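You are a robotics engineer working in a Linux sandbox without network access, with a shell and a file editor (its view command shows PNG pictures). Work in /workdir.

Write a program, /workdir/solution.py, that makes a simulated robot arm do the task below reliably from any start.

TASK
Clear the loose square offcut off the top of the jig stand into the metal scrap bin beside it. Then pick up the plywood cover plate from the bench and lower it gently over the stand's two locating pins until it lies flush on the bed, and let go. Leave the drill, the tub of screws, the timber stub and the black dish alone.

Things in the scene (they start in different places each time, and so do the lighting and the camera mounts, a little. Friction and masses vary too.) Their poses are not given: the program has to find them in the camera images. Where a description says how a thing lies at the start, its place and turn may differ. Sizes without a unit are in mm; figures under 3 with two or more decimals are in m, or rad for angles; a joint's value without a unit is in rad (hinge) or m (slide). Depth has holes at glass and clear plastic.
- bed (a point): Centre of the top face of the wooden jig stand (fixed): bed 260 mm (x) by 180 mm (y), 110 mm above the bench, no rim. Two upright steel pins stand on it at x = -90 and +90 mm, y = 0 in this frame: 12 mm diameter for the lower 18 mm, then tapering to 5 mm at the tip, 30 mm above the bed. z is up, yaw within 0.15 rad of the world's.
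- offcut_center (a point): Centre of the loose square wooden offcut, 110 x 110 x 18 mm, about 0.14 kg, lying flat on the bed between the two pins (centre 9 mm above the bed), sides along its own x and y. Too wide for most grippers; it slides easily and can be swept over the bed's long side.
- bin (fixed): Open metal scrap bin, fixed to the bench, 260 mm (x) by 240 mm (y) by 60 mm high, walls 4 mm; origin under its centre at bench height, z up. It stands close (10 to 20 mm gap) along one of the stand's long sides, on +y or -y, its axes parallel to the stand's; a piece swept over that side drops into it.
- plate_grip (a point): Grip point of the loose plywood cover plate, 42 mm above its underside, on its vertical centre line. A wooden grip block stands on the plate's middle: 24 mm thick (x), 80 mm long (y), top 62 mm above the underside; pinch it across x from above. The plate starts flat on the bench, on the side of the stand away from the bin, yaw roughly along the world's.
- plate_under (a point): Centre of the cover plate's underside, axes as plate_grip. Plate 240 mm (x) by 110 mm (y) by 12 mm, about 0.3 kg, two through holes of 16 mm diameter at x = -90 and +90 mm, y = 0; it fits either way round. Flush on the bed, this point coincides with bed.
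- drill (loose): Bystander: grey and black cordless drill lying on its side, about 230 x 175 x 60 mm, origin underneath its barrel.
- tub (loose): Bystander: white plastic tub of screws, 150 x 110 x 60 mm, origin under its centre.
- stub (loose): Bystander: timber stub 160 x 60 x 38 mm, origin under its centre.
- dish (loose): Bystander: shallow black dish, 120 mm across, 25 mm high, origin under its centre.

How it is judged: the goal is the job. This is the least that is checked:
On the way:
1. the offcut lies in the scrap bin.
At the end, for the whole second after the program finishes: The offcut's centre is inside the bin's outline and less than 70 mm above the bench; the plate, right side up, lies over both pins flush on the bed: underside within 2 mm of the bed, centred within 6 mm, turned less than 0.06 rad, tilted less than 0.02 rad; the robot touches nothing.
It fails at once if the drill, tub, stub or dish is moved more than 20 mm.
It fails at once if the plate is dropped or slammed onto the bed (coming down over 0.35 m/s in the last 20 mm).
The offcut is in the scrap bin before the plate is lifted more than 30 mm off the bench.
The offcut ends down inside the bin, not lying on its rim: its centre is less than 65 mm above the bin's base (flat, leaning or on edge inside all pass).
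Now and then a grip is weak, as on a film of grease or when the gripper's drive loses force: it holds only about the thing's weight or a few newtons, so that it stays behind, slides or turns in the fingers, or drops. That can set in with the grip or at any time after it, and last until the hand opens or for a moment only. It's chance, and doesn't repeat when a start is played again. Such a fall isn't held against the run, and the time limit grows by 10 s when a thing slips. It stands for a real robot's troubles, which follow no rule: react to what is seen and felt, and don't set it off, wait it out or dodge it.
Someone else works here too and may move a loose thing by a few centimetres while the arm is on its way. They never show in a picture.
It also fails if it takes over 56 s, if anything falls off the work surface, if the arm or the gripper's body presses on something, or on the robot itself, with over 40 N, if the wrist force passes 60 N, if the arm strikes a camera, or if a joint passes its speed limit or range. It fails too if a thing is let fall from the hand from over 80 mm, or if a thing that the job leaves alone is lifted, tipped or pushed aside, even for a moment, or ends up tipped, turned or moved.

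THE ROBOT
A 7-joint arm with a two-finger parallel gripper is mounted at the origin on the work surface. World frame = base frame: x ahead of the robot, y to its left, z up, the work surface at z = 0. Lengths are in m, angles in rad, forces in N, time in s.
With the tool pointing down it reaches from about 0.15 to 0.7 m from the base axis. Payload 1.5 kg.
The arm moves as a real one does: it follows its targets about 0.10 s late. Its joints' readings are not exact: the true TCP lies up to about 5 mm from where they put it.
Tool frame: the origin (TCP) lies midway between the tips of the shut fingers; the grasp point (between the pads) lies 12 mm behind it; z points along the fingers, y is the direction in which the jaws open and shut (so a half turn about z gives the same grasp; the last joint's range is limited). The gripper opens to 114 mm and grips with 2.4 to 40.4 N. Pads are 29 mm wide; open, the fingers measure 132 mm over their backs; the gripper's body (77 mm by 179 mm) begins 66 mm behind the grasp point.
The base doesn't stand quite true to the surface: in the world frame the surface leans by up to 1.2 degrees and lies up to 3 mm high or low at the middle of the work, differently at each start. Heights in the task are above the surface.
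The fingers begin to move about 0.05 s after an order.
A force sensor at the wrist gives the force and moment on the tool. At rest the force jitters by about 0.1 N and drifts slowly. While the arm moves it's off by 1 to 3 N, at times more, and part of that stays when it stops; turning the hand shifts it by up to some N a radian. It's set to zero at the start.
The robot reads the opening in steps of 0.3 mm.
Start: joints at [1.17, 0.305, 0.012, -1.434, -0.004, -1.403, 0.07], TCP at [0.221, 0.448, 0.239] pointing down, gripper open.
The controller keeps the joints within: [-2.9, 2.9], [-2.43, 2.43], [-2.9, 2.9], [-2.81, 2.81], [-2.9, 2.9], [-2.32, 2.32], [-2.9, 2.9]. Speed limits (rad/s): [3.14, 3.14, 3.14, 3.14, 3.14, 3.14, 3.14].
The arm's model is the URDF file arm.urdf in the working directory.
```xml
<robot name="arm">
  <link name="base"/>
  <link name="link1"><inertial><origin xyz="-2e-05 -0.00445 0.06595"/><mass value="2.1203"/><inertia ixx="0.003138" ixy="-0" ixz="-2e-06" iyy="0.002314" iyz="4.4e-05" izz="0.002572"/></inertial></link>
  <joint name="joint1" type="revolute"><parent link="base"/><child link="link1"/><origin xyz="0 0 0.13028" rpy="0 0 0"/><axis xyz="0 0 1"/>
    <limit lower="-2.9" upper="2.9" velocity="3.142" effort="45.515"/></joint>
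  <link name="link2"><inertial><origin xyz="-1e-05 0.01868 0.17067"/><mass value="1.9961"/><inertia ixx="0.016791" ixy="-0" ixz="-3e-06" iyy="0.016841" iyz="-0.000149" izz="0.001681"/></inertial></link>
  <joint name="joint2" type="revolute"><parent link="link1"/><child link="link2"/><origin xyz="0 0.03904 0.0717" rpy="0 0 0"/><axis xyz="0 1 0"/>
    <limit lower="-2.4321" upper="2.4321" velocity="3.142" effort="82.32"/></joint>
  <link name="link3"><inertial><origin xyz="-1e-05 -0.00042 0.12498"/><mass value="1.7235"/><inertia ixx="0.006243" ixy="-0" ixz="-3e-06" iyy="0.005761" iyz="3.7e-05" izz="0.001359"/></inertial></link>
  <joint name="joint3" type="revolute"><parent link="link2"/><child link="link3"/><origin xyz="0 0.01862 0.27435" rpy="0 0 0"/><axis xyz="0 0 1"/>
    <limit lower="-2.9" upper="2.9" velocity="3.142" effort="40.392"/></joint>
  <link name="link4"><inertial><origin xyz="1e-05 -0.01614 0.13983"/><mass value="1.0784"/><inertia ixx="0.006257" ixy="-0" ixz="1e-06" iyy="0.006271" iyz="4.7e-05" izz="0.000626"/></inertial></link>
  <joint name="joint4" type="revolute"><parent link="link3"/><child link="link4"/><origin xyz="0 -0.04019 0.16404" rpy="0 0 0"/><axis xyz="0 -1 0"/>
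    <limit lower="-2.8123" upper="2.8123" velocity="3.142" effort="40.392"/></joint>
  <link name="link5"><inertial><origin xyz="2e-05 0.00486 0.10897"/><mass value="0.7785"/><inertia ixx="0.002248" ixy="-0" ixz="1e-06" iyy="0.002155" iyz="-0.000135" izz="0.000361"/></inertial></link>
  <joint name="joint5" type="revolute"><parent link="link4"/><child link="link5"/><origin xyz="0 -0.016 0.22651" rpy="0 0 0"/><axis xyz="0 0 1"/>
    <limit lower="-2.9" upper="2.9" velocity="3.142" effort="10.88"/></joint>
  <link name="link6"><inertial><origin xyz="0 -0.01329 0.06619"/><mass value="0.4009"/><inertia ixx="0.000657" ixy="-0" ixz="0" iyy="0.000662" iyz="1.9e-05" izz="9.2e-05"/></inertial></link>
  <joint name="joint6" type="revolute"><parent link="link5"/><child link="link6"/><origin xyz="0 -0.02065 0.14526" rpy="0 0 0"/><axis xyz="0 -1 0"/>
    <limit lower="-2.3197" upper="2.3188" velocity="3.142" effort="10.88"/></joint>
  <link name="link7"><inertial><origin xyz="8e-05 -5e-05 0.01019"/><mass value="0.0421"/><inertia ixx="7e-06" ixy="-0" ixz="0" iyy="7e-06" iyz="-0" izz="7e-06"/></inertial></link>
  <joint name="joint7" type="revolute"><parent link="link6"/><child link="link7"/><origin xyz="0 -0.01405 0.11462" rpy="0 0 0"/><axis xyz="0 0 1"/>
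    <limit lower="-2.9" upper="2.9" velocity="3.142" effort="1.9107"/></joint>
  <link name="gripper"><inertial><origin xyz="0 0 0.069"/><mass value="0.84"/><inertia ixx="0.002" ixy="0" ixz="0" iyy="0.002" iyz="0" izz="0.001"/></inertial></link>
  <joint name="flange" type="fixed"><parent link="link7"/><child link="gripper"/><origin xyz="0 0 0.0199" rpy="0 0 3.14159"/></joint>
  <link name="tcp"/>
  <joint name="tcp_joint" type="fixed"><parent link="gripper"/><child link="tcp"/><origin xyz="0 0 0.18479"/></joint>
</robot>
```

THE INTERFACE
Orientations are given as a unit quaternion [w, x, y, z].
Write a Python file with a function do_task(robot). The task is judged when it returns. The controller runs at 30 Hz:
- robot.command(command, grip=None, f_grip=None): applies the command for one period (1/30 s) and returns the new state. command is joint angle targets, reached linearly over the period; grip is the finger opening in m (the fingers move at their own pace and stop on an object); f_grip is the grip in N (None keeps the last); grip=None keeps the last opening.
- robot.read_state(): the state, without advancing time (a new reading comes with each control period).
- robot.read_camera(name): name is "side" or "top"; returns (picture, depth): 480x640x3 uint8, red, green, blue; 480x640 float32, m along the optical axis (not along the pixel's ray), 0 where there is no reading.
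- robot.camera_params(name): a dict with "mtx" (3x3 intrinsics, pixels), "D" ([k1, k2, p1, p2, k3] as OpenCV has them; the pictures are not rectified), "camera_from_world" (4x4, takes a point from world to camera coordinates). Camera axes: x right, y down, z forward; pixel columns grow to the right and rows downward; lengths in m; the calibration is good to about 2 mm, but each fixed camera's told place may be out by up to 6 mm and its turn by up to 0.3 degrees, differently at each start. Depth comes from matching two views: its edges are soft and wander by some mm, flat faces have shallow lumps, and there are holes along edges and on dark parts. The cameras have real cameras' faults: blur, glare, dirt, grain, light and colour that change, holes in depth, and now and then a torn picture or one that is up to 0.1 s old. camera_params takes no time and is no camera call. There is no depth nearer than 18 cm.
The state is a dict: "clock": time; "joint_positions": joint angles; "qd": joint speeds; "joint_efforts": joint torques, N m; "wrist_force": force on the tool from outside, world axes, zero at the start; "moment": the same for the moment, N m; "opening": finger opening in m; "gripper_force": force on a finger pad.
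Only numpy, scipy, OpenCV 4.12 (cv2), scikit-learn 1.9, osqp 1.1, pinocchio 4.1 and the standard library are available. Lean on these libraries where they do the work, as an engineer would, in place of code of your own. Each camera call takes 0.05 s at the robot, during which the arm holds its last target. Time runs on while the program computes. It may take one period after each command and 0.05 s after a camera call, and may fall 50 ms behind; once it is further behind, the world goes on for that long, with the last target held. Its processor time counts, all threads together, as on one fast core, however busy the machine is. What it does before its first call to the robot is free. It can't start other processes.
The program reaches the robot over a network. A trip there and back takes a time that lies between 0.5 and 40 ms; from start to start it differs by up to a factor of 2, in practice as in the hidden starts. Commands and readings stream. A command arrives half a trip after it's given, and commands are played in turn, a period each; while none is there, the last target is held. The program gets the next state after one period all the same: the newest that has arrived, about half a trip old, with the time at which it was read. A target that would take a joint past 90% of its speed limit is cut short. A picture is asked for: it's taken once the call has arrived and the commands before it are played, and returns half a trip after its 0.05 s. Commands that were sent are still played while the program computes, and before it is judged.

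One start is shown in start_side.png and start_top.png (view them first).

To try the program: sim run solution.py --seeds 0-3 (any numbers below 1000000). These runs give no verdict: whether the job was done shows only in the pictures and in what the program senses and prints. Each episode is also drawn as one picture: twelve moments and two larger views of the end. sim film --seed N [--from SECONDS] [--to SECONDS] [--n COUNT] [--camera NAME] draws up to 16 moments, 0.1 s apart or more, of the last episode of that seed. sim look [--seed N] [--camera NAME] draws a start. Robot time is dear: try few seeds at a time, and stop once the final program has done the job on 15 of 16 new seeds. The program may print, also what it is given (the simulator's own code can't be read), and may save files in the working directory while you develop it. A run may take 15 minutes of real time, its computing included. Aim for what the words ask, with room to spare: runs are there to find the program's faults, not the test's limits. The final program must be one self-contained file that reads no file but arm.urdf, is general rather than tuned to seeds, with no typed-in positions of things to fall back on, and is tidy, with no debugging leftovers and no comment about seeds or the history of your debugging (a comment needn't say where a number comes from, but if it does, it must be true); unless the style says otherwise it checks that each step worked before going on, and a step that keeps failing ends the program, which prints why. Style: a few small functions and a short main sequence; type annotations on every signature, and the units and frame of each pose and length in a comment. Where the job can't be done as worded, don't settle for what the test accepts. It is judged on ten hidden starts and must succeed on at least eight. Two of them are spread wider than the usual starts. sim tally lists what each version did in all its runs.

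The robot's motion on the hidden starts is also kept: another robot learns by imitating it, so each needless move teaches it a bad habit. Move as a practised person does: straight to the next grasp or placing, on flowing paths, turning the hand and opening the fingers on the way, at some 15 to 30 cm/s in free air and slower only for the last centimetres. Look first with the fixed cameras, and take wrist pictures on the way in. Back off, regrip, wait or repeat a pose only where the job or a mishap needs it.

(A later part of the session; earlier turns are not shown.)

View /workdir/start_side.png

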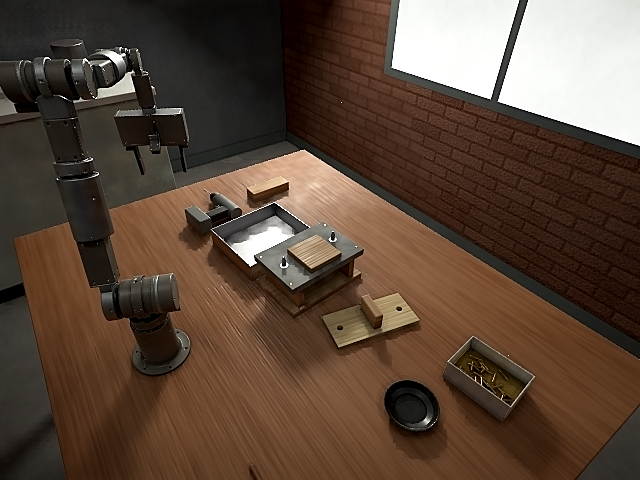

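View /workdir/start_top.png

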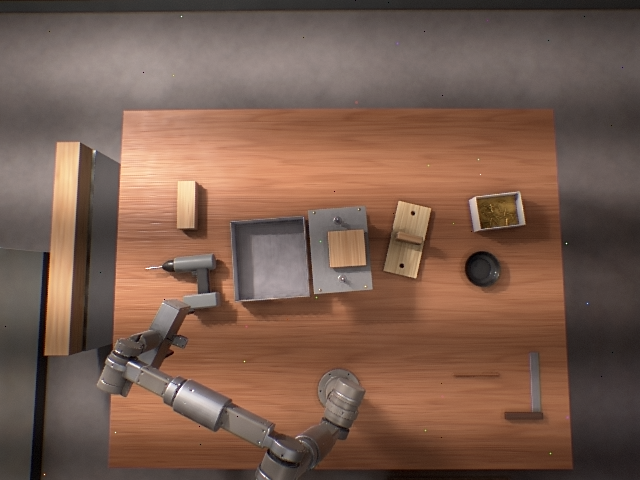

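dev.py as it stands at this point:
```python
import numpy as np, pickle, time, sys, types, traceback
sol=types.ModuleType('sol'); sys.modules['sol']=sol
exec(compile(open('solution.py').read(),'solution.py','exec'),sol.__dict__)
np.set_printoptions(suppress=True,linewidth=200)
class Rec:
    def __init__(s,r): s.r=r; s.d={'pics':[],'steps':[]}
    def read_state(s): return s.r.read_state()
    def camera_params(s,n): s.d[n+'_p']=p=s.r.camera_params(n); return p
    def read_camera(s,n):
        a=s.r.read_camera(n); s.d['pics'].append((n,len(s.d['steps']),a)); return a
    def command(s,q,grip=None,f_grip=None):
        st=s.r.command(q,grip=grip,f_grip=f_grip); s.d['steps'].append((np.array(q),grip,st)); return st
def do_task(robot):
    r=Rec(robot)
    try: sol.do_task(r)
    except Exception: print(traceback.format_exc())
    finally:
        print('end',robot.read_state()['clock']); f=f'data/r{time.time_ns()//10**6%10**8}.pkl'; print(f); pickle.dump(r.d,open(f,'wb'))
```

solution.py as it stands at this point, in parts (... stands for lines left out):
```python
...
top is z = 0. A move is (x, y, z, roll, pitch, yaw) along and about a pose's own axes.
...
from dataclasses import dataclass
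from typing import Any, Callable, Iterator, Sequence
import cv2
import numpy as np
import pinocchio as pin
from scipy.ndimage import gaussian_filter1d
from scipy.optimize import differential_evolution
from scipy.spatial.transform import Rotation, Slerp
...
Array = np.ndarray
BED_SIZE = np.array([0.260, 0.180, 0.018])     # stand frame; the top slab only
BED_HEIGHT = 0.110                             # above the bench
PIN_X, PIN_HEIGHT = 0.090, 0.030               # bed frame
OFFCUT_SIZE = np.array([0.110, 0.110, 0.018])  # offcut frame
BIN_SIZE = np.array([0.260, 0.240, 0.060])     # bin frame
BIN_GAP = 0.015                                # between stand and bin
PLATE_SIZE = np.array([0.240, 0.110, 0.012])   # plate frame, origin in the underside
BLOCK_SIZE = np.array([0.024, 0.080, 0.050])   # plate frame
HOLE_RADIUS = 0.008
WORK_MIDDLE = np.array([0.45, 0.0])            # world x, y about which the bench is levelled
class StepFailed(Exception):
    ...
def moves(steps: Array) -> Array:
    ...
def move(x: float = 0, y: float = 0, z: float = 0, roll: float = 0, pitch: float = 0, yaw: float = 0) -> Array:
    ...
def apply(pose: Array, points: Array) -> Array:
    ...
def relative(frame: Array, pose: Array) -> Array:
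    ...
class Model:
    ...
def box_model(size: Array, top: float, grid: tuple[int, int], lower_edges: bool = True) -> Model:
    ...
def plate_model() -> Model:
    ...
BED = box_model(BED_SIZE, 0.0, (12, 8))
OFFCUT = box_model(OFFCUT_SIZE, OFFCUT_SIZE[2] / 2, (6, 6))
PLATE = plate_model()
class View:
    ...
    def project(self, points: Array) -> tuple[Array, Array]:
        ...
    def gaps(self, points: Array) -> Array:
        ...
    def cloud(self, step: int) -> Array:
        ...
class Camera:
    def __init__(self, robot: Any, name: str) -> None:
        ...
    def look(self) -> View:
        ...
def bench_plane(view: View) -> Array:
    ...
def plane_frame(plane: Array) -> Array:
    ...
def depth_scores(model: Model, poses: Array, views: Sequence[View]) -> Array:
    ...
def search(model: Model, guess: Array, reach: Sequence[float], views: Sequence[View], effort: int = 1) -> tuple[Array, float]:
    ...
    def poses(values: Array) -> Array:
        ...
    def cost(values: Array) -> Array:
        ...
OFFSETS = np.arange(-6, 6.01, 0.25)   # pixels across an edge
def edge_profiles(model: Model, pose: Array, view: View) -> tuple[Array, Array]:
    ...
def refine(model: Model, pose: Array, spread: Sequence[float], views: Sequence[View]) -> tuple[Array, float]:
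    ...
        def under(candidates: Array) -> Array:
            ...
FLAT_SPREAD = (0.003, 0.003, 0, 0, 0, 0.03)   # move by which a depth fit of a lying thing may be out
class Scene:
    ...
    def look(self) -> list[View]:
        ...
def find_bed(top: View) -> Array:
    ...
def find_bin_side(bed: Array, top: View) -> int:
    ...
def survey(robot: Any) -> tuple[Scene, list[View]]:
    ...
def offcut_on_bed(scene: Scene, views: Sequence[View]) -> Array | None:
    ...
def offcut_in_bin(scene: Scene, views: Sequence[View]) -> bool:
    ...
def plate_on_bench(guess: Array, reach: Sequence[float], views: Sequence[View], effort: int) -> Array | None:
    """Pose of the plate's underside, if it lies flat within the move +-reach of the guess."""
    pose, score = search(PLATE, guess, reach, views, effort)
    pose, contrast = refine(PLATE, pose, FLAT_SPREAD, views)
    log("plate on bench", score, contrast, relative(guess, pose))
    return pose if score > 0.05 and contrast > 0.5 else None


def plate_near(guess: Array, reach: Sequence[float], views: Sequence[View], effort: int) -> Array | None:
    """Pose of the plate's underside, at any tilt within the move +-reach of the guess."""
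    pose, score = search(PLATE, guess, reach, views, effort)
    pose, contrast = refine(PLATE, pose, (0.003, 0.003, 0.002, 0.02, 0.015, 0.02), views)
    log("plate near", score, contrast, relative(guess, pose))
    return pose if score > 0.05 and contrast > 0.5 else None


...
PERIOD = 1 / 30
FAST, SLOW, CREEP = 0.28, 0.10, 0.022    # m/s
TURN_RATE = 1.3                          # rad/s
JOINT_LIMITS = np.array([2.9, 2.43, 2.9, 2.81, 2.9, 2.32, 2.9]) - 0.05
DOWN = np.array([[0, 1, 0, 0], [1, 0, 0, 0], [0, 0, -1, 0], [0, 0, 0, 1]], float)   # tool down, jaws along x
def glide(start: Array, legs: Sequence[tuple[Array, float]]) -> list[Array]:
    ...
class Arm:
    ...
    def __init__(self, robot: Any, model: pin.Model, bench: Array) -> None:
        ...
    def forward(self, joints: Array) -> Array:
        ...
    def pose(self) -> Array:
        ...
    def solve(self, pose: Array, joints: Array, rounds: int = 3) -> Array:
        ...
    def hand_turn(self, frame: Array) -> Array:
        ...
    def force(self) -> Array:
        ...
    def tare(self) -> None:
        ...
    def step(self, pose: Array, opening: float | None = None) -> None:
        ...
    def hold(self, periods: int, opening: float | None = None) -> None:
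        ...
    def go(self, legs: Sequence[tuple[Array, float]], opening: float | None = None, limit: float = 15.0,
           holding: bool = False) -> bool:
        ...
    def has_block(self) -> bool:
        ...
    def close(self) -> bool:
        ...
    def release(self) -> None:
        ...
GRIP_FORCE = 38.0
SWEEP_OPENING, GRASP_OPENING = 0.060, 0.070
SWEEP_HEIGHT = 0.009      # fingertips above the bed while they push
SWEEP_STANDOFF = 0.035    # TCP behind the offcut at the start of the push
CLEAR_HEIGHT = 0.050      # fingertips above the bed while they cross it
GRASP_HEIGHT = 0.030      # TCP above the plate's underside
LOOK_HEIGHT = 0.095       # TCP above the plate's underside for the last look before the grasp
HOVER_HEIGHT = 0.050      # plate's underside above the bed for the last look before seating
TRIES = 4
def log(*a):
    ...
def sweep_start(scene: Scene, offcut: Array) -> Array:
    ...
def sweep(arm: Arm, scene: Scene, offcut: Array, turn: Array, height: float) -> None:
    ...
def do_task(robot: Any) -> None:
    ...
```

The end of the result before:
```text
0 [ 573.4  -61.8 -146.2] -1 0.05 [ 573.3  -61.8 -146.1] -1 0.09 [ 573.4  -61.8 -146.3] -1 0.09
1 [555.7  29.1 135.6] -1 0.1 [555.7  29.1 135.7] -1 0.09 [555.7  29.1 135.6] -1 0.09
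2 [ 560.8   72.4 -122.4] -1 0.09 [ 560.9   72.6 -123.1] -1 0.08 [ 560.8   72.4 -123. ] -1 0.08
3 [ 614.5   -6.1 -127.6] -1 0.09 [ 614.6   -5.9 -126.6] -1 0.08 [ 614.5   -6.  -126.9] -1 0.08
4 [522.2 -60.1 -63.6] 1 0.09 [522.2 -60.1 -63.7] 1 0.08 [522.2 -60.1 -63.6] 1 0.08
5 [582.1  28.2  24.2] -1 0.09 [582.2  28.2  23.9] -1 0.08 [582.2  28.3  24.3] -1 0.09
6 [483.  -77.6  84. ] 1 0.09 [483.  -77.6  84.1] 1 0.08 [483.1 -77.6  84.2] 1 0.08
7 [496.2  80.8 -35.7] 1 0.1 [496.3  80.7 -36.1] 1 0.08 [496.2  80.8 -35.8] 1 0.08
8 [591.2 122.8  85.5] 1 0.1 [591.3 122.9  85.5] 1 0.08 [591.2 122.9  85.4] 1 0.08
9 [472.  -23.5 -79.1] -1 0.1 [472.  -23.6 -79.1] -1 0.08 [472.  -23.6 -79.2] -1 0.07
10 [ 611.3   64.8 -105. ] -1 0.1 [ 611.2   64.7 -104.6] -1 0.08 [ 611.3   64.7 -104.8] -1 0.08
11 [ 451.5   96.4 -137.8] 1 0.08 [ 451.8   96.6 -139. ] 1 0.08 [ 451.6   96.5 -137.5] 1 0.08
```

```bash
cd /workdir; sim run dev.py --seeds 0; ls pics
```

```text
seed 0: ran (9.26 s, 0.07 s of it while the program computed)
  peaks (forces smoothed over 0.04 s; joint_speed as a share of its limit): {'wrist_N': 2.06, 'joint_speed': 0.27}
  printed:
    offcut on bed 0.2615 [-0.0035 -0.0058  0.009   0.      0.     -0.4626]
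    plate on bench 0.387 0.7972 [ 0.0124 -0.0208  0.     -0.     -0.     -0.3513]
    t 0.2
    offcut on bed 0.4558 [-0.0035 -0.0058  0.009   0.      0.     -0.4612]
    offcut on bed -0.825 [0.0569 0.0123 0.009  0.     0.     0.2462]
    in bin 547 [0.0162 0.0205 0.0239]
    plate on bench 0.0882 0.7389 [-0.001  -0.0002  0.     -0.      0.      0.0047]
    Traceback (most recent call last):
    numpy._core._exceptions._UFuncOutputCastingError: Cannot cast ufunc 'multiply' output from dtype('float64') to dtype('bool') with casting rule 'same_kind'
    
    During handling of the above exception, another exception occurred:
    
    Traceback (most recent call last):
      File "/workdir/dev.py", line 15, in do_task
        try: sol.do_task(r)
             ~~~~~~~~~~~^^^
      File "solution.py", line 518, in do_task
        log(arm.close(), arm.state["opening"])
        ~~~^^^^^^^^^^^^^^^^^^^^^^^^^^^^^^^^^^^
      File "solution.py", line 482, in log
        print(*[np.round(x, 4) if not isinstance(x, str) else x for x in a])
                ~~~~~~~~^^^^^^
    numpy._core._exceptions._UFuncOutputCastingError: Cannot cast ufunc 'multiply' output from dtype('float64') to dtype('bool') with casting rule 'same_kind'
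    
    end 7.9417
    data/r12969812.pkl
seed 0 drawn, picture: /workdir/pics/film_13_0.png
1 run
a.png
b.png
film_13_0.png
```

```bash
cd /workdir; sed -i 's/np.round(x, 4) if/np.round(np.array(x,float), 4) if/; s/score > 0.05 and/score > -0.2 and/' p2.py; cat p1.py p2.py > solution.py; sim run dev.py --seeds 0,4 || (sim run dev.py --seeds 0;sim run dev.py --seeds 4)
```

```text
seed 0: ran (15.15 s, 0.07 s of it while the program computed)
  peaks (forces smoothed over 0.04 s; joint_speed as a share of its limit): {'wrist_N': 7.45, 'joint_speed': 0.27}
  printed:
    offcut on bed 0.2615 [-0.0035 -0.0058  0.009   0.      0.     -0.4626]
    plate on bench 0.387 0.7972 [ 0.0124 -0.0208  0.     -0.     -0.     -0.3513]
    t 0.2
    offcut on bed 0.4558 [-0.0035 -0.0058  0.009   0.      0.     -0.4612]
    offcut on bed -0.825 [0.0569 0.0123 0.009  0.     0.     0.2462]
    in bin 547.0 [0.0162 0.0205 0.0239]
    plate on bench 0.0882 0.7389 [-0.001  -0.0002  0.     -0.      0.      0.0047]
    1.0 0.0238
    plate near 0.2302 0.7155 [-0.0026 -0.001   0.0022 -0.0041  0.0006  0.008 ]
    meas [-0.0005 -0.      0.0015  0.0036  0.0004  0.0015]
    stopped [-2.1191 -0.1257  6.2933] 0.0238
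    seat [-0.0005  0.0001  0.0024  0.0007  0.0009  0.0002] [-1.9424 -0.2033  9.5434]
    plate near 0.3028 0.6577 [ 0.001  -0.0003  0.0002  0.0018  0.0018 -0.0025]
    end 13.8417
    data/r12990203.pkl
seed 4: ran (9.96 s, 0.07 s of it while the program computed)
  peaks (forces smoothed over 0.04 s; joint_speed as a share of its limit): {'wrist_N': 4.13, 'joint_speed': 0.25}
  printed:
    offcut on bed 0.2707 [0.006  0.0226 0.009  0.     0.     0.1788]
    plate on bench 0.2173 0.8144 [ 0.0045 -0.0265 -0.     -0.      0.     -0.0185]
    t 0.1833
    offcut on bed 0.3727 [0.0056 0.0226 0.009  0.     0.     0.1764]
    offcut on bed -0.8231 [-0.0138  0.0242  0.009   0.      0.     -0.4334]
    in bin 626.0 [0.0169 0.0208 0.0372]
    plate on bench 0.21 0.8068 [-0.0005 -0.0003 -0.     -0.      0.     -0.0003]
    1.0 0.0238
    stopped [-2.4926  0.3667 -1.0793] 0.0171
    plate near -0.2203 0.6228 [ 0.0003  0.0022 -0.038   0.0418  0.0016  0.0071]
    meas [ 0.0031  0.0034 -0.0075 -0.012   0.0083 -0.003 ]
    Traceback (most recent call last):
    ValueError: not enough values to unpack (expected 2, got 0)
    
    During handling of the above exception, another exception occurred:
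    
    Traceback (most recent call last):
      File "/workdir/dev.py", line 15, in do_task
        try: sol.do_task(r)
             ~~~~~~~~~~~^^^
      File "solution.py", line 527, in do_task
        hand = np.linalg.inv(seen) @ arm.target
               ~~~~~~~~~~~~~^^^^^^
    numpy.linalg.LinAlgError: 0-dimensional array given. Array must be at least two-dimensional
    
    end 8.6583
    data/r12991156.pkl
seed 0 drawn, picture: /workdir/pics/film_15_0.png
seed 4 drawn, picture: /workdir/pics/film_15_4.png
2 run
```

View /workdir/pics/film_15_0.png

```bash
cd /workdir; cat > tr.py <<'E'
import pickle,sys,numpy as np,pinocchio as pin
np.set_printoptions(precision=1,suppress=True,linewidth=200,floatmode='fixed')
m=pin.buildModelFromUrdf('arm.urdf');D=m.createData()
def fk(q): pin.framesForwardKinematics(m,D,np.array(q));return D.oMf[m.getFrameId('tcp')].translation*1e3
d=pickle.load(open(sys.argv[1],'rb'));a,b,c=map(float,sys.argv[2:5])
for i,(q,g,s) in enumerate(d['steps']):
    if a<=s['clock']<=b and i%c==0: print(f"{s['clock']:.2f}",fk(q),fk(s['joint_positions'])-fk(q),'F',s['wrist_force'],'M',s['moment']*100,f"{s['opening']*1e3:.1f} {s['gripper_force']:.1f}")
E
python tr.py data/r12990203.pkl 2 14 3; echo; python tr.py data/r12991156.pkl 7.2 9 1
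cat > pv.py <<'E'
import pickle,sys,numpy as np,cv2
rows=[]
for f in sys.argv[1:]:
  d=pickle.load(open(f,'rb'))
  for n,sl in(('top',np.s_[120:300,200:460]),('side',np.s_[150:370,200:460])):
    r=[a[0][sl][...,::-1] for k,_,a in d['pics'] if k==n][1:5]; r+=[r[0]*0]*(4-len(r)); rows.append(np.hstack(r))
cv2.imwrite('pics/a.png',cv2.resize(np.vstack(rows),None,fx=1.9,fy=1.9,interpolation=cv2.INTER_CUBIC))
E
python pv.py data/r12990203.pkl data/r12991156.pkl
```

View /workdir/pics/a.png

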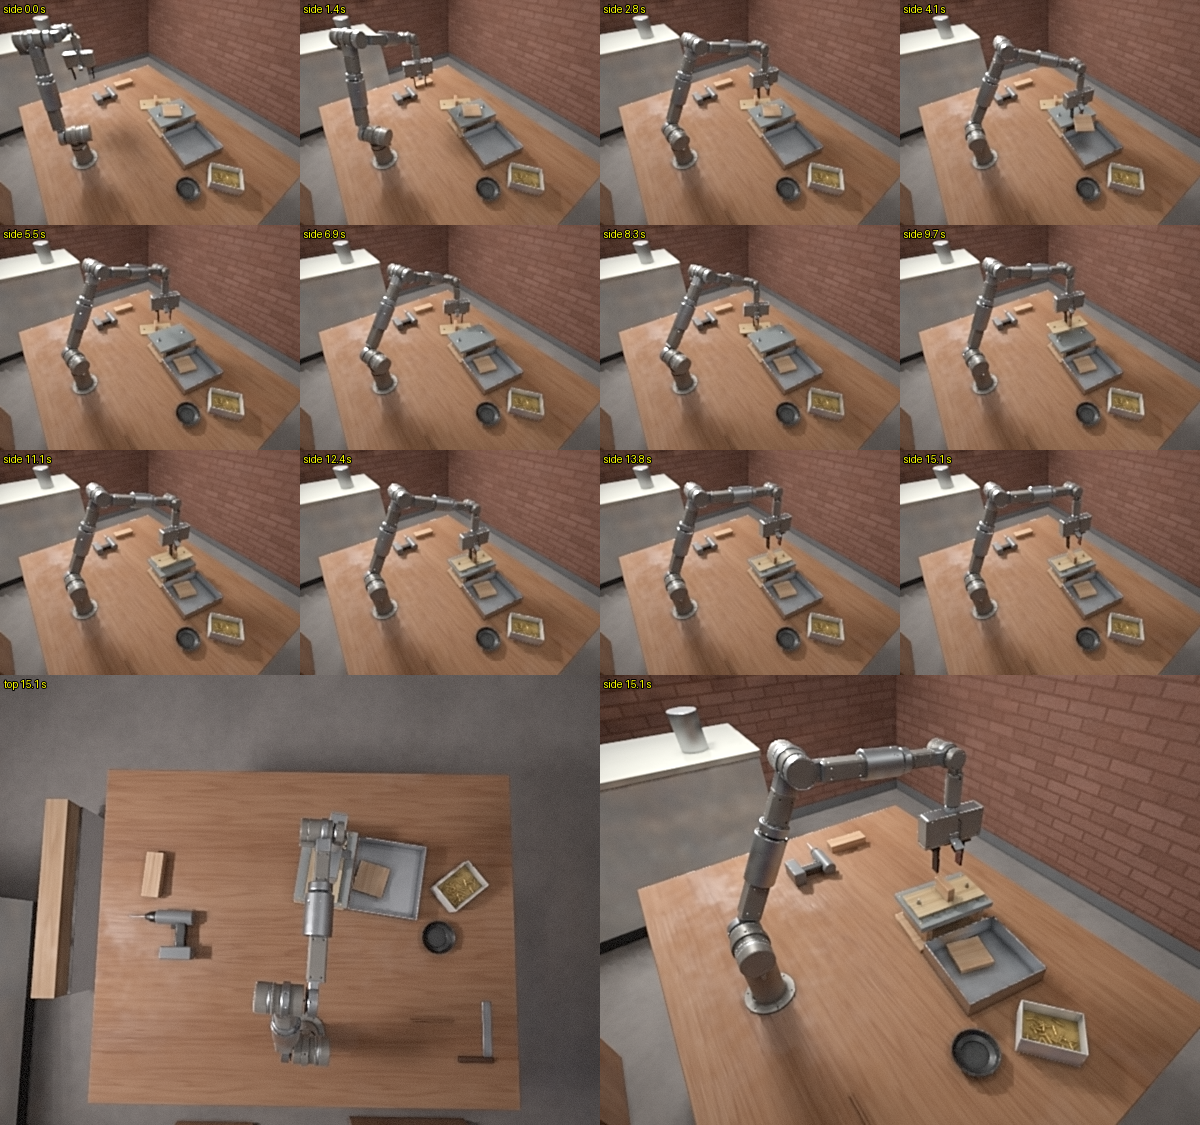

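```text
2.03 [527.6 104.7 172.1] [-23.1  22.5   2.1] F [ 0.9  0.6 -0.1] M [-1.1  1.8  0.5] 60.0 0.0
2.13 [546.1  84.1 168.4] [-23.2  23.0   2.1] F [-1.2  0.2  0.4] M [-1.7  2.8  0.1] 60.0 0.0
2.23 [564.5  63.8 164.7] [-22.9  22.9   2.1] F [-0.6  0.6  0.1] M [-0.6  3.2  1.0] 60.0 0.0
2.33 [579.0  47.7 161.8] [-19.2  18.7   1.3] F [ 0.2  1.6 -0.2] M [-3.1 -0.6 -0.5] 60.0 0.0
2.43 [585.2  40.7 160.6] [-10.8   6.4  -0.7] F [ 1.0 -0.3 -2.1] M [-4.7 -4.0 -0.4] 60.0 0.0
2.53 [586.0  39.9 160.4] [-4.5 -2.9 -1.5] F [-1.4 -1.7 -0.4] M [-15.0   0.2   0.2] 60.0 0.0
2.77 [586.0  39.9 159.5] [-0.9  2.9  0.6] F [ 0.2  0.4 -1.1] M [-4.4  1.6  0.8] 60.0 0.0
2.87 [585.9  40.1 153.8] [-1.4  1.3  5.9] F [-0.6 -0.5 -0.3] M [-3.7  2.7  0.4] 60.0 0.0
2.97 [585.9  40.3 143.5] [ 2.1  1.5 12.5] F [0.0 0.1 0.9] M [-2.9  0.9  1.4] 60.0 0.0
3.07 [585.9  40.4 132.9] [ 1.1  1.5 12.7] F [-0.5  0.6 -0.1] M [-1.2  2.4  0.4] 60.0 0.0
3.17 [585.4  37.5 124.3] [0.1 3.6 9.9] F [-0.9 -0.0 -1.2] M [-0.1  1.4 -0.9] 60.0 0.0
3.27 [583.9  26.1 119.9] [ 2.3 12.3  5.2] F [-0.1  0.6 -0.2] M [4.6 3.1 0.9] 60.0 0.0
3.37 [581.5   7.6 119.1] [ 3.0 20.5  1.0] F [-0.7 -0.4 -0.3] M [3.0 3.2 0.0] 60.0 0.0
3.47 [578.9 -12.2 118.9] [ 2.7 23.2 -2.8] F [-0.6  1.4 -0.7] M [18.6  6.1  0.5] 60.0 0.2
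3.57 [576.3 -32.0 118.6] [ 1.0 22.5 -4.0] F [-0.9 -1.5 -0.6] M [ 5.6 10.0 -5.7] 60.0 0.2
3.67 [573.7 -51.8 118.4] [ 1.9 22.2 -4.1] F [-1.0  0.1 -1.1] M [7.3 0.7 9.2] 60.0 0.2
3.77 [571.1 -71.7 118.2] [ 3.4 22.0 -4.2] F [ 0.1 -0.2 -0.2] M [ 3.7 -0.7 -0.4] 60.0 0.2
3.87 [568.5 -91.5 118.0] [ 2.9 22.0 -4.2] F [ 0.4  0.7 -1.0] M [6.5 3.4 1.5] 60.0 0.2
3.97 [ 565.8 -111.3  117.8] [ 2.8 22.0 -4.0] F [-0.7  0.3 -0.7] M [6.1 0.6 1.2] 60.0 0.2
4.07 [ 563.3 -130.8  118.1] [ 2.2 21.7 -4.3] F [-0.0 -0.5  1.2] M [ 2.2 -3.8  0.6] 60.0 0.2
4.17 [ 561.3 -145.7  124.9] [-0.6 17.1 -9.6] F [-0.6 -1.9 -0.7] M [-2.9  1.8  0.1] 60.0 0.0
4.27 [ 560.6 -151.8  141.7] [ -3.8   5.1 -20.5] F [-0.2 -1.7 -0.8] M [-4.1  2.1 -0.7] 60.0 0.0
4.37 [ 560.5 -152.5  155.1] [ -3.4  -2.8 -20.2] F [-1.4 -0.1 -1.1] M [-3.8  4.0 -0.5] 60.0 0.0
4.47 [ 560.5 -152.5  158.3] [-1.9 -3.7 -9.7] F [-0.5  0.6 -0.6] M [-2.6  1.4  0.7] 60.0 0.0
4.57 [ 560.7 -152.0  158.4] [-1.5 -3.2 -4.0] F [-0.2  0.0 -0.5] M [-0.8  2.4  0.5] 60.0 0.0
4.67 [ 562.0 -144.5  158.5] [-2.4 -8.4 -2.6] F [-0.6 -0.9 -0.9] M [-2.5  3.1 -0.3] 66.7 0.0
4.77 [ 565.8 -124.4  158.7] [ -5.2 -23.8  -1.3] F [-1.7 -2.7 -0.4] M [-10.8   4.8   1.3] 69.7 0.0
4.87 [570.8 -97.5 159.0] [ -7.0 -33.3   0.2] F [-0.4 -2.0  0.1] M [-11.4   8.6   0.5] 70.0 0.0
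4.97 [576.0 -70.0 159.2] [ -4.5 -31.7   0.4] F [ 0.4 -0.7  0.5] M [-6.4  3.4  0.5] 70.0 0.0
5.07 [581.2 -42.5 159.5] [ -4.2 -27.9  -0.0] F [ 0.3  0.4 -3.0] M [13.1  1.9  0.0] 70.0 0.0
5.17 [586.3 -14.9 159.8] [ -7.0 -28.6   1.9] F [-2.2 -2.6 -2.0] M [-3.0 12.1  2.0] 70.0 0.0
5.27 [591.5  12.6 160.1] [ -6.2 -28.6   3.0] F [ 0.8 -2.1 -0.5] M [-0.9  1.3  0.2] 70.0 0.0
5.37 [596.6  40.1 160.4] [ -6.9 -28.6   3.2] F [-1.1 -0.3 -0.3] M [-1.0  5.6  0.5] 70.0 0.0
5.47 [601.8  67.6 160.7] [ -6.9 -28.7   3.3] F [-1.2 -0.6 -0.4] M [-2.0  4.0  0.2] 70.0 0.0
5.57 [606.9  95.1 161.0] [ -6.9 -28.7   3.4] F [-1.1 -1.2  0.8] M [-1.8  2.2 -0.3] 70.0 0.0
5.67 [612.1 122.6 161.2] [ -6.9 -28.7   3.5] F [1.0 0.1 0.7] M [-1.2  0.9 -0.1] 70.0 0.0
5.77 [616.5 146.5 157.7] [ -6.3 -25.2   7.0] F [ 1.2 -1.2  0.3] M [-0.2  1.2 -0.6] 70.0 0.0
5.87 [618.9 159.2 142.6] [ -3.3 -13.0  18.5] F [ 0.1 -0.9  0.6] M [ 5.4  3.2 -0.0] 70.0 0.0
5.97 [619.3 161.8 118.7] [-0.6 -0.7 29.4] F [1.3 0.7 2.1] M [ 4.7  4.2 -0.0] 70.0 0.0
6.07 [619.2 162.0 101.7] [ 2.2  4.7 25.2] F [ 0.7  1.6 -0.2] M [ 5.0 -7.8 -1.7] 70.0 0.0
6.17 [619.2 162.1  96.9] [ 0.3  4.1 12.5] F [-0.7 -0.5 -0.7] M [-1.3  0.1  0.1] 70.0 0.0
6.41 [619.2 162.1  96.6] [0.2 2.0 2.8] F [-0.2 -0.1 -0.5] M [-3.2  2.0 -0.3] 70.0 0.0
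6.51 [619.1 162.2  94.5] [0.2 1.6 3.8] F [-0.8 -0.3 -0.3] M [-1.6  2.4 -0.2] 70.0 0.0
6.61 [618.8 162.3  86.6] [0.6 1.1 8.8] F [-0.3 -0.2  0.0] M [-2.8  0.5  0.8] 70.0 0.0
6.71 [618.4 162.6  75.1] [ 0.7  0.5 12.5] F [ 1.0 -0.1  0.8] M [-1.9  1.2 -0.7] 70.0 0.0
6.81 [618.3 162.7  64.3] [ 0.2 -0.0 11.6] F [ 0.2 -0.9 -0.6] M [-0.8  1.4  0.2] 70.0 0.0
6.91 [618.2 162.8  54.3] [-0.1 -0.4 10.5] F [-0.8  0.3  0.3] M [-0.5  3.1  1.0] 70.0 0.0
7.01 [618.2 163.0  44.4] [ 0.0 -0.7 10.3] F [-0.3 -0.3  0.1] M [-2.7  0.6  0.0] 70.0 0.0
7.11 [618.2 163.0  36.1] [ 0.1 -0.9  8.8] F [-0.3  0.5  0.0] M [-1.1  1.6  1.0] 70.0 0.0
7.21 [618.2 163.1  32.2] [-0.1 -1.0  4.4] F [-0.3  0.2 -0.5] M [-1.9  0.8  0.2] 70.0 0.0
7.31 [618.2 163.1  31.7] [-0.1 -1.0  0.8] F [ 0.1 -0.1 -0.7] M [-1.6  0.8  0.2] 70.0 0.0
7.41 [618.2 163.1  31.7] [ 0.1 -0.6  0.1] F [-0.2 -0.1 -0.4] M [-2.6  0.2 -0.4] 68.8 0.0
7.51 [618.2 163.1  31.7] [ 0.2 -0.4  0.1] F [-0.1 -0.1 -0.6] M [-2.8  0.8 -0.5] 59.7 0.0
7.61 [618.2 163.1  31.7] [ 0.2 -0.2  0.1] F [ 0.0 -0.1 -0.5] M [-1.3  1.0 -0.0] 48.5 0.0
7.71 [618.2 163.1  31.7] [ 0.2 -0.2  0.1] F [-0.0 -0.1 -0.4] M [-1.7  1.1  1.0] 37.3 0.0
7.81 [618.2 163.1  31.7] [ 0.0 -0.2  0.0] F [ 0.2 -0.1 -0.6] M [-1.5  0.6  0.3] 25.9 0.0
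7.91 [618.2 163.1  31.7] [-0.3 -0.1  0.0] F [0.2 0.1 0.6] M [16.0 29.5  0.1] 23.8 38.0
8.01 [618.2 163.1  32.1] [-0.3 -0.1 -0.4] F [ 0.1 -0.1  0.4] M [18.0 29.8 -0.0] 23.8 38.0
8.11 [618.2 163.0  38.1] [-0.3 -0.0 -6.4] F [0.6 0.2 0.4] M [22.9 21.7 -1.7] 23.8 38.0
8.21 [618.2 162.9  54.1] [ -1.2  -0.5 -21.4] F [ 0.3  0.8 -3.9] M [ -1.7 -18.0   0.4] 23.8 37.9
8.31 [618.3 162.6  75.7] [ -6.5  -1.9 -30.2] F [-2.0 -1.4 -4.0] M [-11.2  23.6   0.1] 23.8 37.9
8.41 [618.3 162.4  97.7] [ -2.1   0.2 -30.7] F [ 1.0 -0.2 -2.6] M [  2.8 -14.3   0.1] 23.8 37.9
8.51 [618.3 162.1 119.7] [ -2.5   0.4 -30.2] F [-0.7  1.7 -2.9] M [-1.1  1.1 -0.5] 23.8 37.9
8.61 [618.4 161.9 141.7] [ -2.8   0.3 -30.2] F [-0.2 -1.5 -4.4] M [-1.4  2.1  0.6] 23.8 37.9
8.71 [618.4 161.5 163.5] [ -2.5   0.7 -30.0] F [-0.1 -1.5 -1.5] M [-2.2 -0.3  0.1] 23.8 37.9
8.81 [617.7 157.6 181.7] [ -1.4   4.4 -26.5] F [ 0.4  0.4 -3.5] M [ 0.9  1.6 -1.0] 23.8 37.9
8.91 [615.1 144.4 190.2] [  1.9  15.1 -16.9] F [ 0.5  0.3 -1.7] M [11.3 -9.7 -0.6] 23.8 37.9
9.01 [611.1 124.1 191.3] [ 3.2 23.5 -6.8] F [ 0.0  0.7 -0.9] M [5.6 4.9 0.6] 23.8 37.9
9.11 [606.8 102.5 191.0] [ 6.1 26.5 -2.7] F [-0.4  0.2 -2.2] M [  3.9 -10.3   1.3] 23.8 37.9
9.21 [602.5  81.0 190.8] [ 4.8 25.9 -2.5] F [-1.4 -1.6 -4.3] M [-2.1  1.2  0.7] 23.8 37.9
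9.31 [598.2  59.4 190.6] [ 3.9 25.2 -2.4] F [-0.8 -1.0 -3.6] M [-4.5  5.6 -0.9] 23.8 37.9
9.41 [593.9  37.8 190.4] [ 4.5 25.2 -2.3] F [-0.8 -0.2 -0.7] M [-1.4  0.8  0.3] 23.8 37.9
9.51 [589.6  16.2 190.1] [ 4.5 25.1 -2.3] F [-1.4  0.3 -2.9] M [-1.8  2.2  0.6] 23.8 37.9
9.61 [585.3  -5.4 189.9] [ 4.6 25.1 -2.2] F [ 1.8 -0.6 -0.6] M [-1.7  2.8  0.6] 23.8 37.9
9.71 [581.0 -26.9 189.7] [ 4.6 25.1 -2.1] F [-1.0 -0.1 -3.5] M [-1.4  1.2 -0.6] 23.8 37.9
9.81 [577.0 -47.2 189.5] [ 4.4 23.8 -2.1] F [-0.8 -0.3 -3.1] M [-0.4  2.8  0.2] 23.8 37.9
9.91 [574.4 -60.1 189.4] [ 2.8 15.9 -2.1] F [-1.0  1.0 -3.9] M [-2.6  3.2  1.1] 23.8 37.9
10.01 [573.7 -63.7 189.3] [ 0.1  1.2 -2.0] F [-1.4 -0.9 -4.1] M [-26.5   4.8   1.4] 23.8 37.9
10.11 [573.7 -63.8 189.3] [-0.9 -4.3 -1.6] F [-0.3 -1.1 -3.0] M [-10.0   2.9   1.3] 23.8 37.9
10.34 [573.7 -63.8 189.3] [ 0.4  1.7 -0.6] F [-0.5 -0.3 -3.0] M [-1.5  3.2  0.4] 23.8 37.9
10.44 [573.8 -63.8 188.6] [-0.5  0.2  0.4] F [-0.9  0.3 -2.7] M [-2.1  6.3 -0.2] 23.8 37.9
10.54 [574.3 -63.7 185.7] [-0.5  0.2  2.8] F [-0.2 -0.2 -2.5] M [-2.4  4.4  0.6] 23.8 37.9
10.64 [575.1 -63.5 181.1] [-0.5  1.3  6.0] F [-0.2 -1.0 -2.7] M [-3.5  3.4  0.1] 23.8 37.9
10.74 [575.9 -63.3 176.5] [-0.3  2.4  8.1] F [-0.2 -0.2 -2.0] M [5.2 4.2 1.3] 23.8 37.9
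10.84 [576.3 -63.2 173.1] [-0.3  1.1  6.8] F [-0.8 -0.8 -3.4] M [-4.2  5.7  1.0] 23.8 37.9
10.94 [576.3 -63.1 170.6] [-0.0  1.3  4.6] F [-0.2 -0.3 -3.2] M [1.0 2.8 0.3] 23.8 37.9
11.04 [576.3 -63.1 168.4] [0.1 0.9 3.5] F [-0.2 -0.3 -2.6] M [-1.2  4.0  0.6] 23.8 37.9
11.14 [576.3 -63.1 166.2] [0.1 0.3 2.9] F [-1.1 -0.2 -2.6] M [-2.5  4.0  0.0] 23.8 37.9
11.24 [576.3 -63.0 164.0] [0.0 0.1 2.6] F [-0.6  0.2 -2.9] M [-2.6  4.9  0.5] 23.8 37.9
11.34 [576.3 -63.0 161.8] [ 0.0 -0.0  2.5] F [-0.7  0.0 -3.0] M [-2.0  4.8  0.1] 23.8 37.9
11.44 [576.3 -63.0 159.6] [ 0.0 -0.1  2.4] F [-0.5 -0.5 -3.4] M [-2.8  3.9  1.4] 23.8 37.9
11.54 [576.3 -63.0 157.4] [-0.1 -0.1  2.3] F [-0.5 -0.4 -3.1] M [-0.3  6.9 -0.3] 23.8 37.9
11.64 [576.3 -63.0 155.2] [-0.4  0.0  2.3] F [-1.1 -0.2 -1.6] M [ 3.1 16.9  0.2] 23.8 37.9
11.74 [576.3 -62.9 153.0] [-0.6  0.2  2.2] F [-1.1 -0.4 -2.4] M [ 8.1 23.0  3.4] 23.8 37.9
11.84 [576.3 -62.9 150.8] [-0.6  0.2  2.2] F [-1.8  0.2 -2.3] M [12.7 27.8  4.0] 23.8 37.9
11.94 [576.3 -62.9 148.6] [-0.6  0.3  2.2] F [-1.3  0.7 -2.4] M [16.6 34.6  6.5] 23.8 37.9
12.04 [576.3 -62.9 146.4] [-0.6  0.3  2.2] F [-2.2  0.6 -2.4] M [18.2 38.4  8.9] 23.8 37.9
12.14 [576.3 -62.8 144.2] [-0.6  0.3  2.2] F [-2.1  0.8 -2.3] M [19.8 44.1  8.9] 23.8 37.9
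12.24 [576.3 -62.8 142.0] [-0.6  0.3  2.2] F [-2.6  1.3 -2.2] M [23.2 49.0 11.3] 23.8 37.9
12.34 [576.3 -62.8 139.8] [-0.6  0.3  2.2] F [-2.9  1.4 -1.8] M [24.6 54.8 12.7] 23.8 37.9
12.44 [576.3 -62.8 137.6] [-0.5  0.2  2.3] F [-2.8  1.0  0.2] M [34.1 70.1 13.2] 23.8 38.0
12.54 [575.8 -62.6 139.6] [ 0.0 -0.0 -0.1] F [-3.3  1.6  6.5] M [ 59.7 122.4  13.2] 23.8 38.1
12.64 [575.8 -62.6 139.6] [ 0.0 -0.0 -0.1] F [-3.0  1.4  6.7] M [ 58.7 116.8  12.8] 23.8 38.1
12.74 [575.8 -62.6 139.6] [ 0.0 -0.0 -0.1] F [-2.2  1.2  6.2] M [ 56.1 101.7  13.2] 23.8 38.1
12.84 [575.8 -62.6 139.6] [ 2.3 -1.3 -0.2] F [-0.7 -0.4  0.2] M [-6.2  1.7 -1.1] 30.9 0.0
12.94 [575.8 -62.6 139.7] [ 2.1 -0.9 -0.3] F [-0.4 -0.1 -0.2] M [0.3 1.8 0.4] 41.7 0.0
13.04 [575.8 -62.7 142.7] [-0.3 -1.1 -3.4] F [-0.4 -0.3  0.2] M [-0.5  5.5  0.8] 52.9 0.0
13.14 [575.8 -62.8 154.3] [ -1.7  -0.7 -14.0] F [-0.2 -0.5 -1.0] M [0.1 1.7 0.5] 64.1 0.0
13.24 [575.9 -63.0 173.0] [ -2.2  -0.7 -23.4] F [-0.6  0.3 -2.0] M [-1.6  3.9 -0.4] 69.4 0.0
13.34 [575.9 -63.2 193.0] [ -1.3  -0.4 -25.3] F [ 0.5 -0.4 -0.6] M [ 0.0  2.0 -0.2] 70.0 0.0
13.44 [575.9 -63.4 212.1] [ -0.8  -0.5 -24.4] F [-1.1  0.9  0.5] M [-2.6  3.5  0.4] 70.0 0.0
13.54 [576.0 -63.5 225.2] [ -0.4  -0.6 -18.5] F [-0.8  1.2 -0.5] M [-1.8  2.7 -0.4] 70.0 0.0
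13.64 [576.0 -63.6 229.4] [-0.1 -0.8 -9.0] F [-1.2 -0.0 -0.3] M [-2.7  3.4  1.2] 70.0 0.0

7.20 [647.2 215.0  27.5] [-0.3  0.1  3.9] F [-0.2 -0.1 -1.0] M [-0.4  2.3 -0.2] 70.0 0.0
7.23 [647.2 215.0  27.1] [-0.3  0.0  2.5] F [-0.1 -0.4 -0.8] M [1.3 1.2 0.5] 70.0 0.0
7.27 [647.2 215.0  26.9] [-0.4  0.0  1.4] F [ 0.1  0.3 -0.4] M [1.2 0.9 1.0] 70.0 0.0
7.30 [647.2 215.0  26.9] [-0.3  0.0  0.6] F [ 0.8 -0.1 -0.4] M [0.3 1.2 0.9] 70.0 0.0
7.33 [647.2 215.0  26.9] [-0.2  0.0  0.2] F [ 0.5  0.2 -0.4] M [ 0.9  0.6 -0.5] 70.0 0.0
7.37 [647.2 215.0  26.9] [-0.1  0.0  0.1] F [ 0.3  0.1 -0.5] M [ 2.0 -0.7  0.7] 70.0 0.0
7.40 [647.2 215.0  26.9] [0.0 0.0 0.1] F [ 0.3  0.1 -0.3] M [1.7 0.6 0.7] 68.2 0.0
7.43 [647.2 215.0  26.9] [0.1 0.0 0.1] F [ 0.2  0.2 -0.4] M [ 1.1  0.6 -0.7] 65.6 0.0
7.47 [647.2 215.0  26.9] [ 0.1 -0.0  0.1] F [ 0.3  0.2 -0.5] M [ 2.3 -0.0 -0.6] 62.0 0.0
7.50 [647.2 215.0  26.9] [ 0.1 -0.0  0.1] F [ 0.1  0.1 -0.5] M [1.4 1.8 0.5] 58.8 0.0
7.53 [647.2 215.0  26.9] [ 0.1 -0.0  0.1] F [ 0.1  0.1 -0.4] M [1.8 0.6 0.2] 55.0 0.0
7.57 [647.2 215.0  26.9] [0.1 0.0 0.1] F [ 0.2  0.1 -0.3] M [1.0 0.8 1.1] 51.4 0.0
7.60 [647.2 215.0  26.9] [0.1 0.0 0.1] F [ 0.2  0.1 -0.4] M [1.2 1.6 1.3] 47.6 0.0
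7.63 [647.2 215.0  26.9] [0.1 0.0 0.1] F [ 0.0  0.1 -0.5] M [0.3 0.5 0.7] 43.8 0.0
7.67 [647.2 215.0  26.9] [0.1 0.0 0.1] F [ 0.2  0.1 -0.5] M [ 0.9  1.2 -0.3] 40.0 0.0
7.70 [647.2 215.0  26.9] [0.1 0.0 0.1] F [ 0.2  0.1 -0.5] M [1.0 0.1 0.2] 36.2 0.0
7.73 [647.2 215.0  26.9] [0.1 0.0 0.1] F [ 0.1  0.1 -0.5] M [ 1.6  1.2 -0.3] 32.6 0.0
7.77 [647.2 215.0  26.9] [0.1 0.0 0.1] F [ 0.1  0.0 -0.4] M [ 1.7 -0.7  0.3] 28.8 0.0
7.80 [647.2 215.0  26.9] [ 0.5 -0.0  0.1] F [ 1.1 -0.6 -0.8] M [-4.4 -2.5  0.8] 25.0 0.0
7.83 [647.2 215.0  26.9] [0.7 0.1 0.2] F [ 1.8  0.4 -0.4] M [ 7.6 18.7  0.5] 23.8 38.0
7.87 [647.2 215.0  26.9] [ 0.4 -0.1  0.1] F [1.6 0.8 1.0] M [14.6 17.3 -1.4] 23.8 37.9
7.90 [647.2 215.0  26.9] [ 0.1 -0.4  0.1] F [0.8 0.5 0.7] M [ 8.9 14.6 -0.2] 23.8 37.9
7.93 [647.2 215.0  26.9] [ 0.1 -0.4  0.2] F [0.5 0.4 0.4] M [ 7.1 17.0 -0.1] 23.8 37.9
7.97 [647.2 215.0  27.0] [ 0.1 -0.4  0.1] F [0.7 0.2 0.1] M [ 6.3 14.7 -0.9] 23.8 37.9
8.00 [647.2 215.0  27.4] [ 0.1 -0.4 -0.3] F [ 0.6  0.3 -0.0] M [ 8.0 15.8 -2.3] 23.8 37.9
8.03 [647.2 215.0  28.4] [ 0.1 -0.4 -1.3] F [ 0.9  0.3 -0.2] M [ 9.2 20.8 -0.3] 23.8 26.8
8.07 [647.2 215.0  30.3] [ 0.1 -0.4 -3.3] F [ 1.0  0.3 -0.5] M [11.3 14.6  0.7] 24.1 23.4
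8.10 [647.2 215.0  33.4] [ 0.0 -0.4 -6.3] F [ 1.1  0.2 -0.5] M [10.3 13.1  0.4] 24.1 22.6
8.13 [647.3 215.1  37.6] [ -0.0  -0.5 -10.6] F [ 1.2  0.2 -0.5] M [ 6.3 11.7  1.6] 24.1 22.4
8.17 [647.4 215.1  43.0] [ -0.4  -0.6 -15.9] F [ 2.3 -0.3 -2.1] M [10.3 -3.8 -0.0] 23.8 22.4
8.20 [647.4 215.1  49.4] [ -2.2  -1.1 -21.3] F [ 0.9 -0.5 -4.1] M [ 8.3 -1.6 -0.8] 23.8 22.4
8.23 [647.5 215.1  56.3] [ -4.1  -2.1 -25.5] F [ 0.6 -0.5 -3.5] M [-0.4 -4.1 -0.1] 23.8 22.4
8.27 [647.6 215.1  63.6] [ -4.8  -2.6 -28.0] F [-0.4 -0.0 -3.0] M [-1.6 -7.5  0.8] 23.8 22.4
8.30 [647.7 215.1  70.9] [ -4.7  -2.6 -29.1] F [ 0.2  1.1 -2.1] M [ 1.8 -1.8  1.2] 23.8 22.4
8.33 [647.8 215.2  78.2] [ -4.7  -2.6 -29.5] F [-0.2  1.4 -3.3] M [1.6 1.3 0.4] 23.8 22.4
8.37 [647.8 215.2  85.6] [ -4.7  -2.6 -29.5] F [-1.6  0.7 -2.3] M [ 2.6  7.5 -0.1] 23.5 22.3
8.40 [647.9 215.2  92.9] [ -4.3  -2.4 -29.2] F [-2.1  0.1 -1.8] M [0.7 2.8 0.7] 17.1 0.0
8.43 [643.7 212.8  63.7] [1.1 0.4 7.9] F [-1.6 -0.2  0.5] M [0.7 2.0 0.8] 9.4 0.0
8.47 [643.7 212.8  63.7] [ 2.8  0.6 13.3] F [-1.4  0.8  6.0] M [-1.5  2.3 -0.9] 4.7 0.0
8.50 [643.7 212.8  63.7] [ 4.7  1.1 11.9] F [-1.2 -1.0  2.7] M [-8.9 -2.6  1.3] 2.4 0.0
8.53 [643.7 212.8  63.7] [4.0 2.7 7.4] F [-0.4  2.2 -2.3] M [ 25.7 -14.1   0.6] 1.2 0.0
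```

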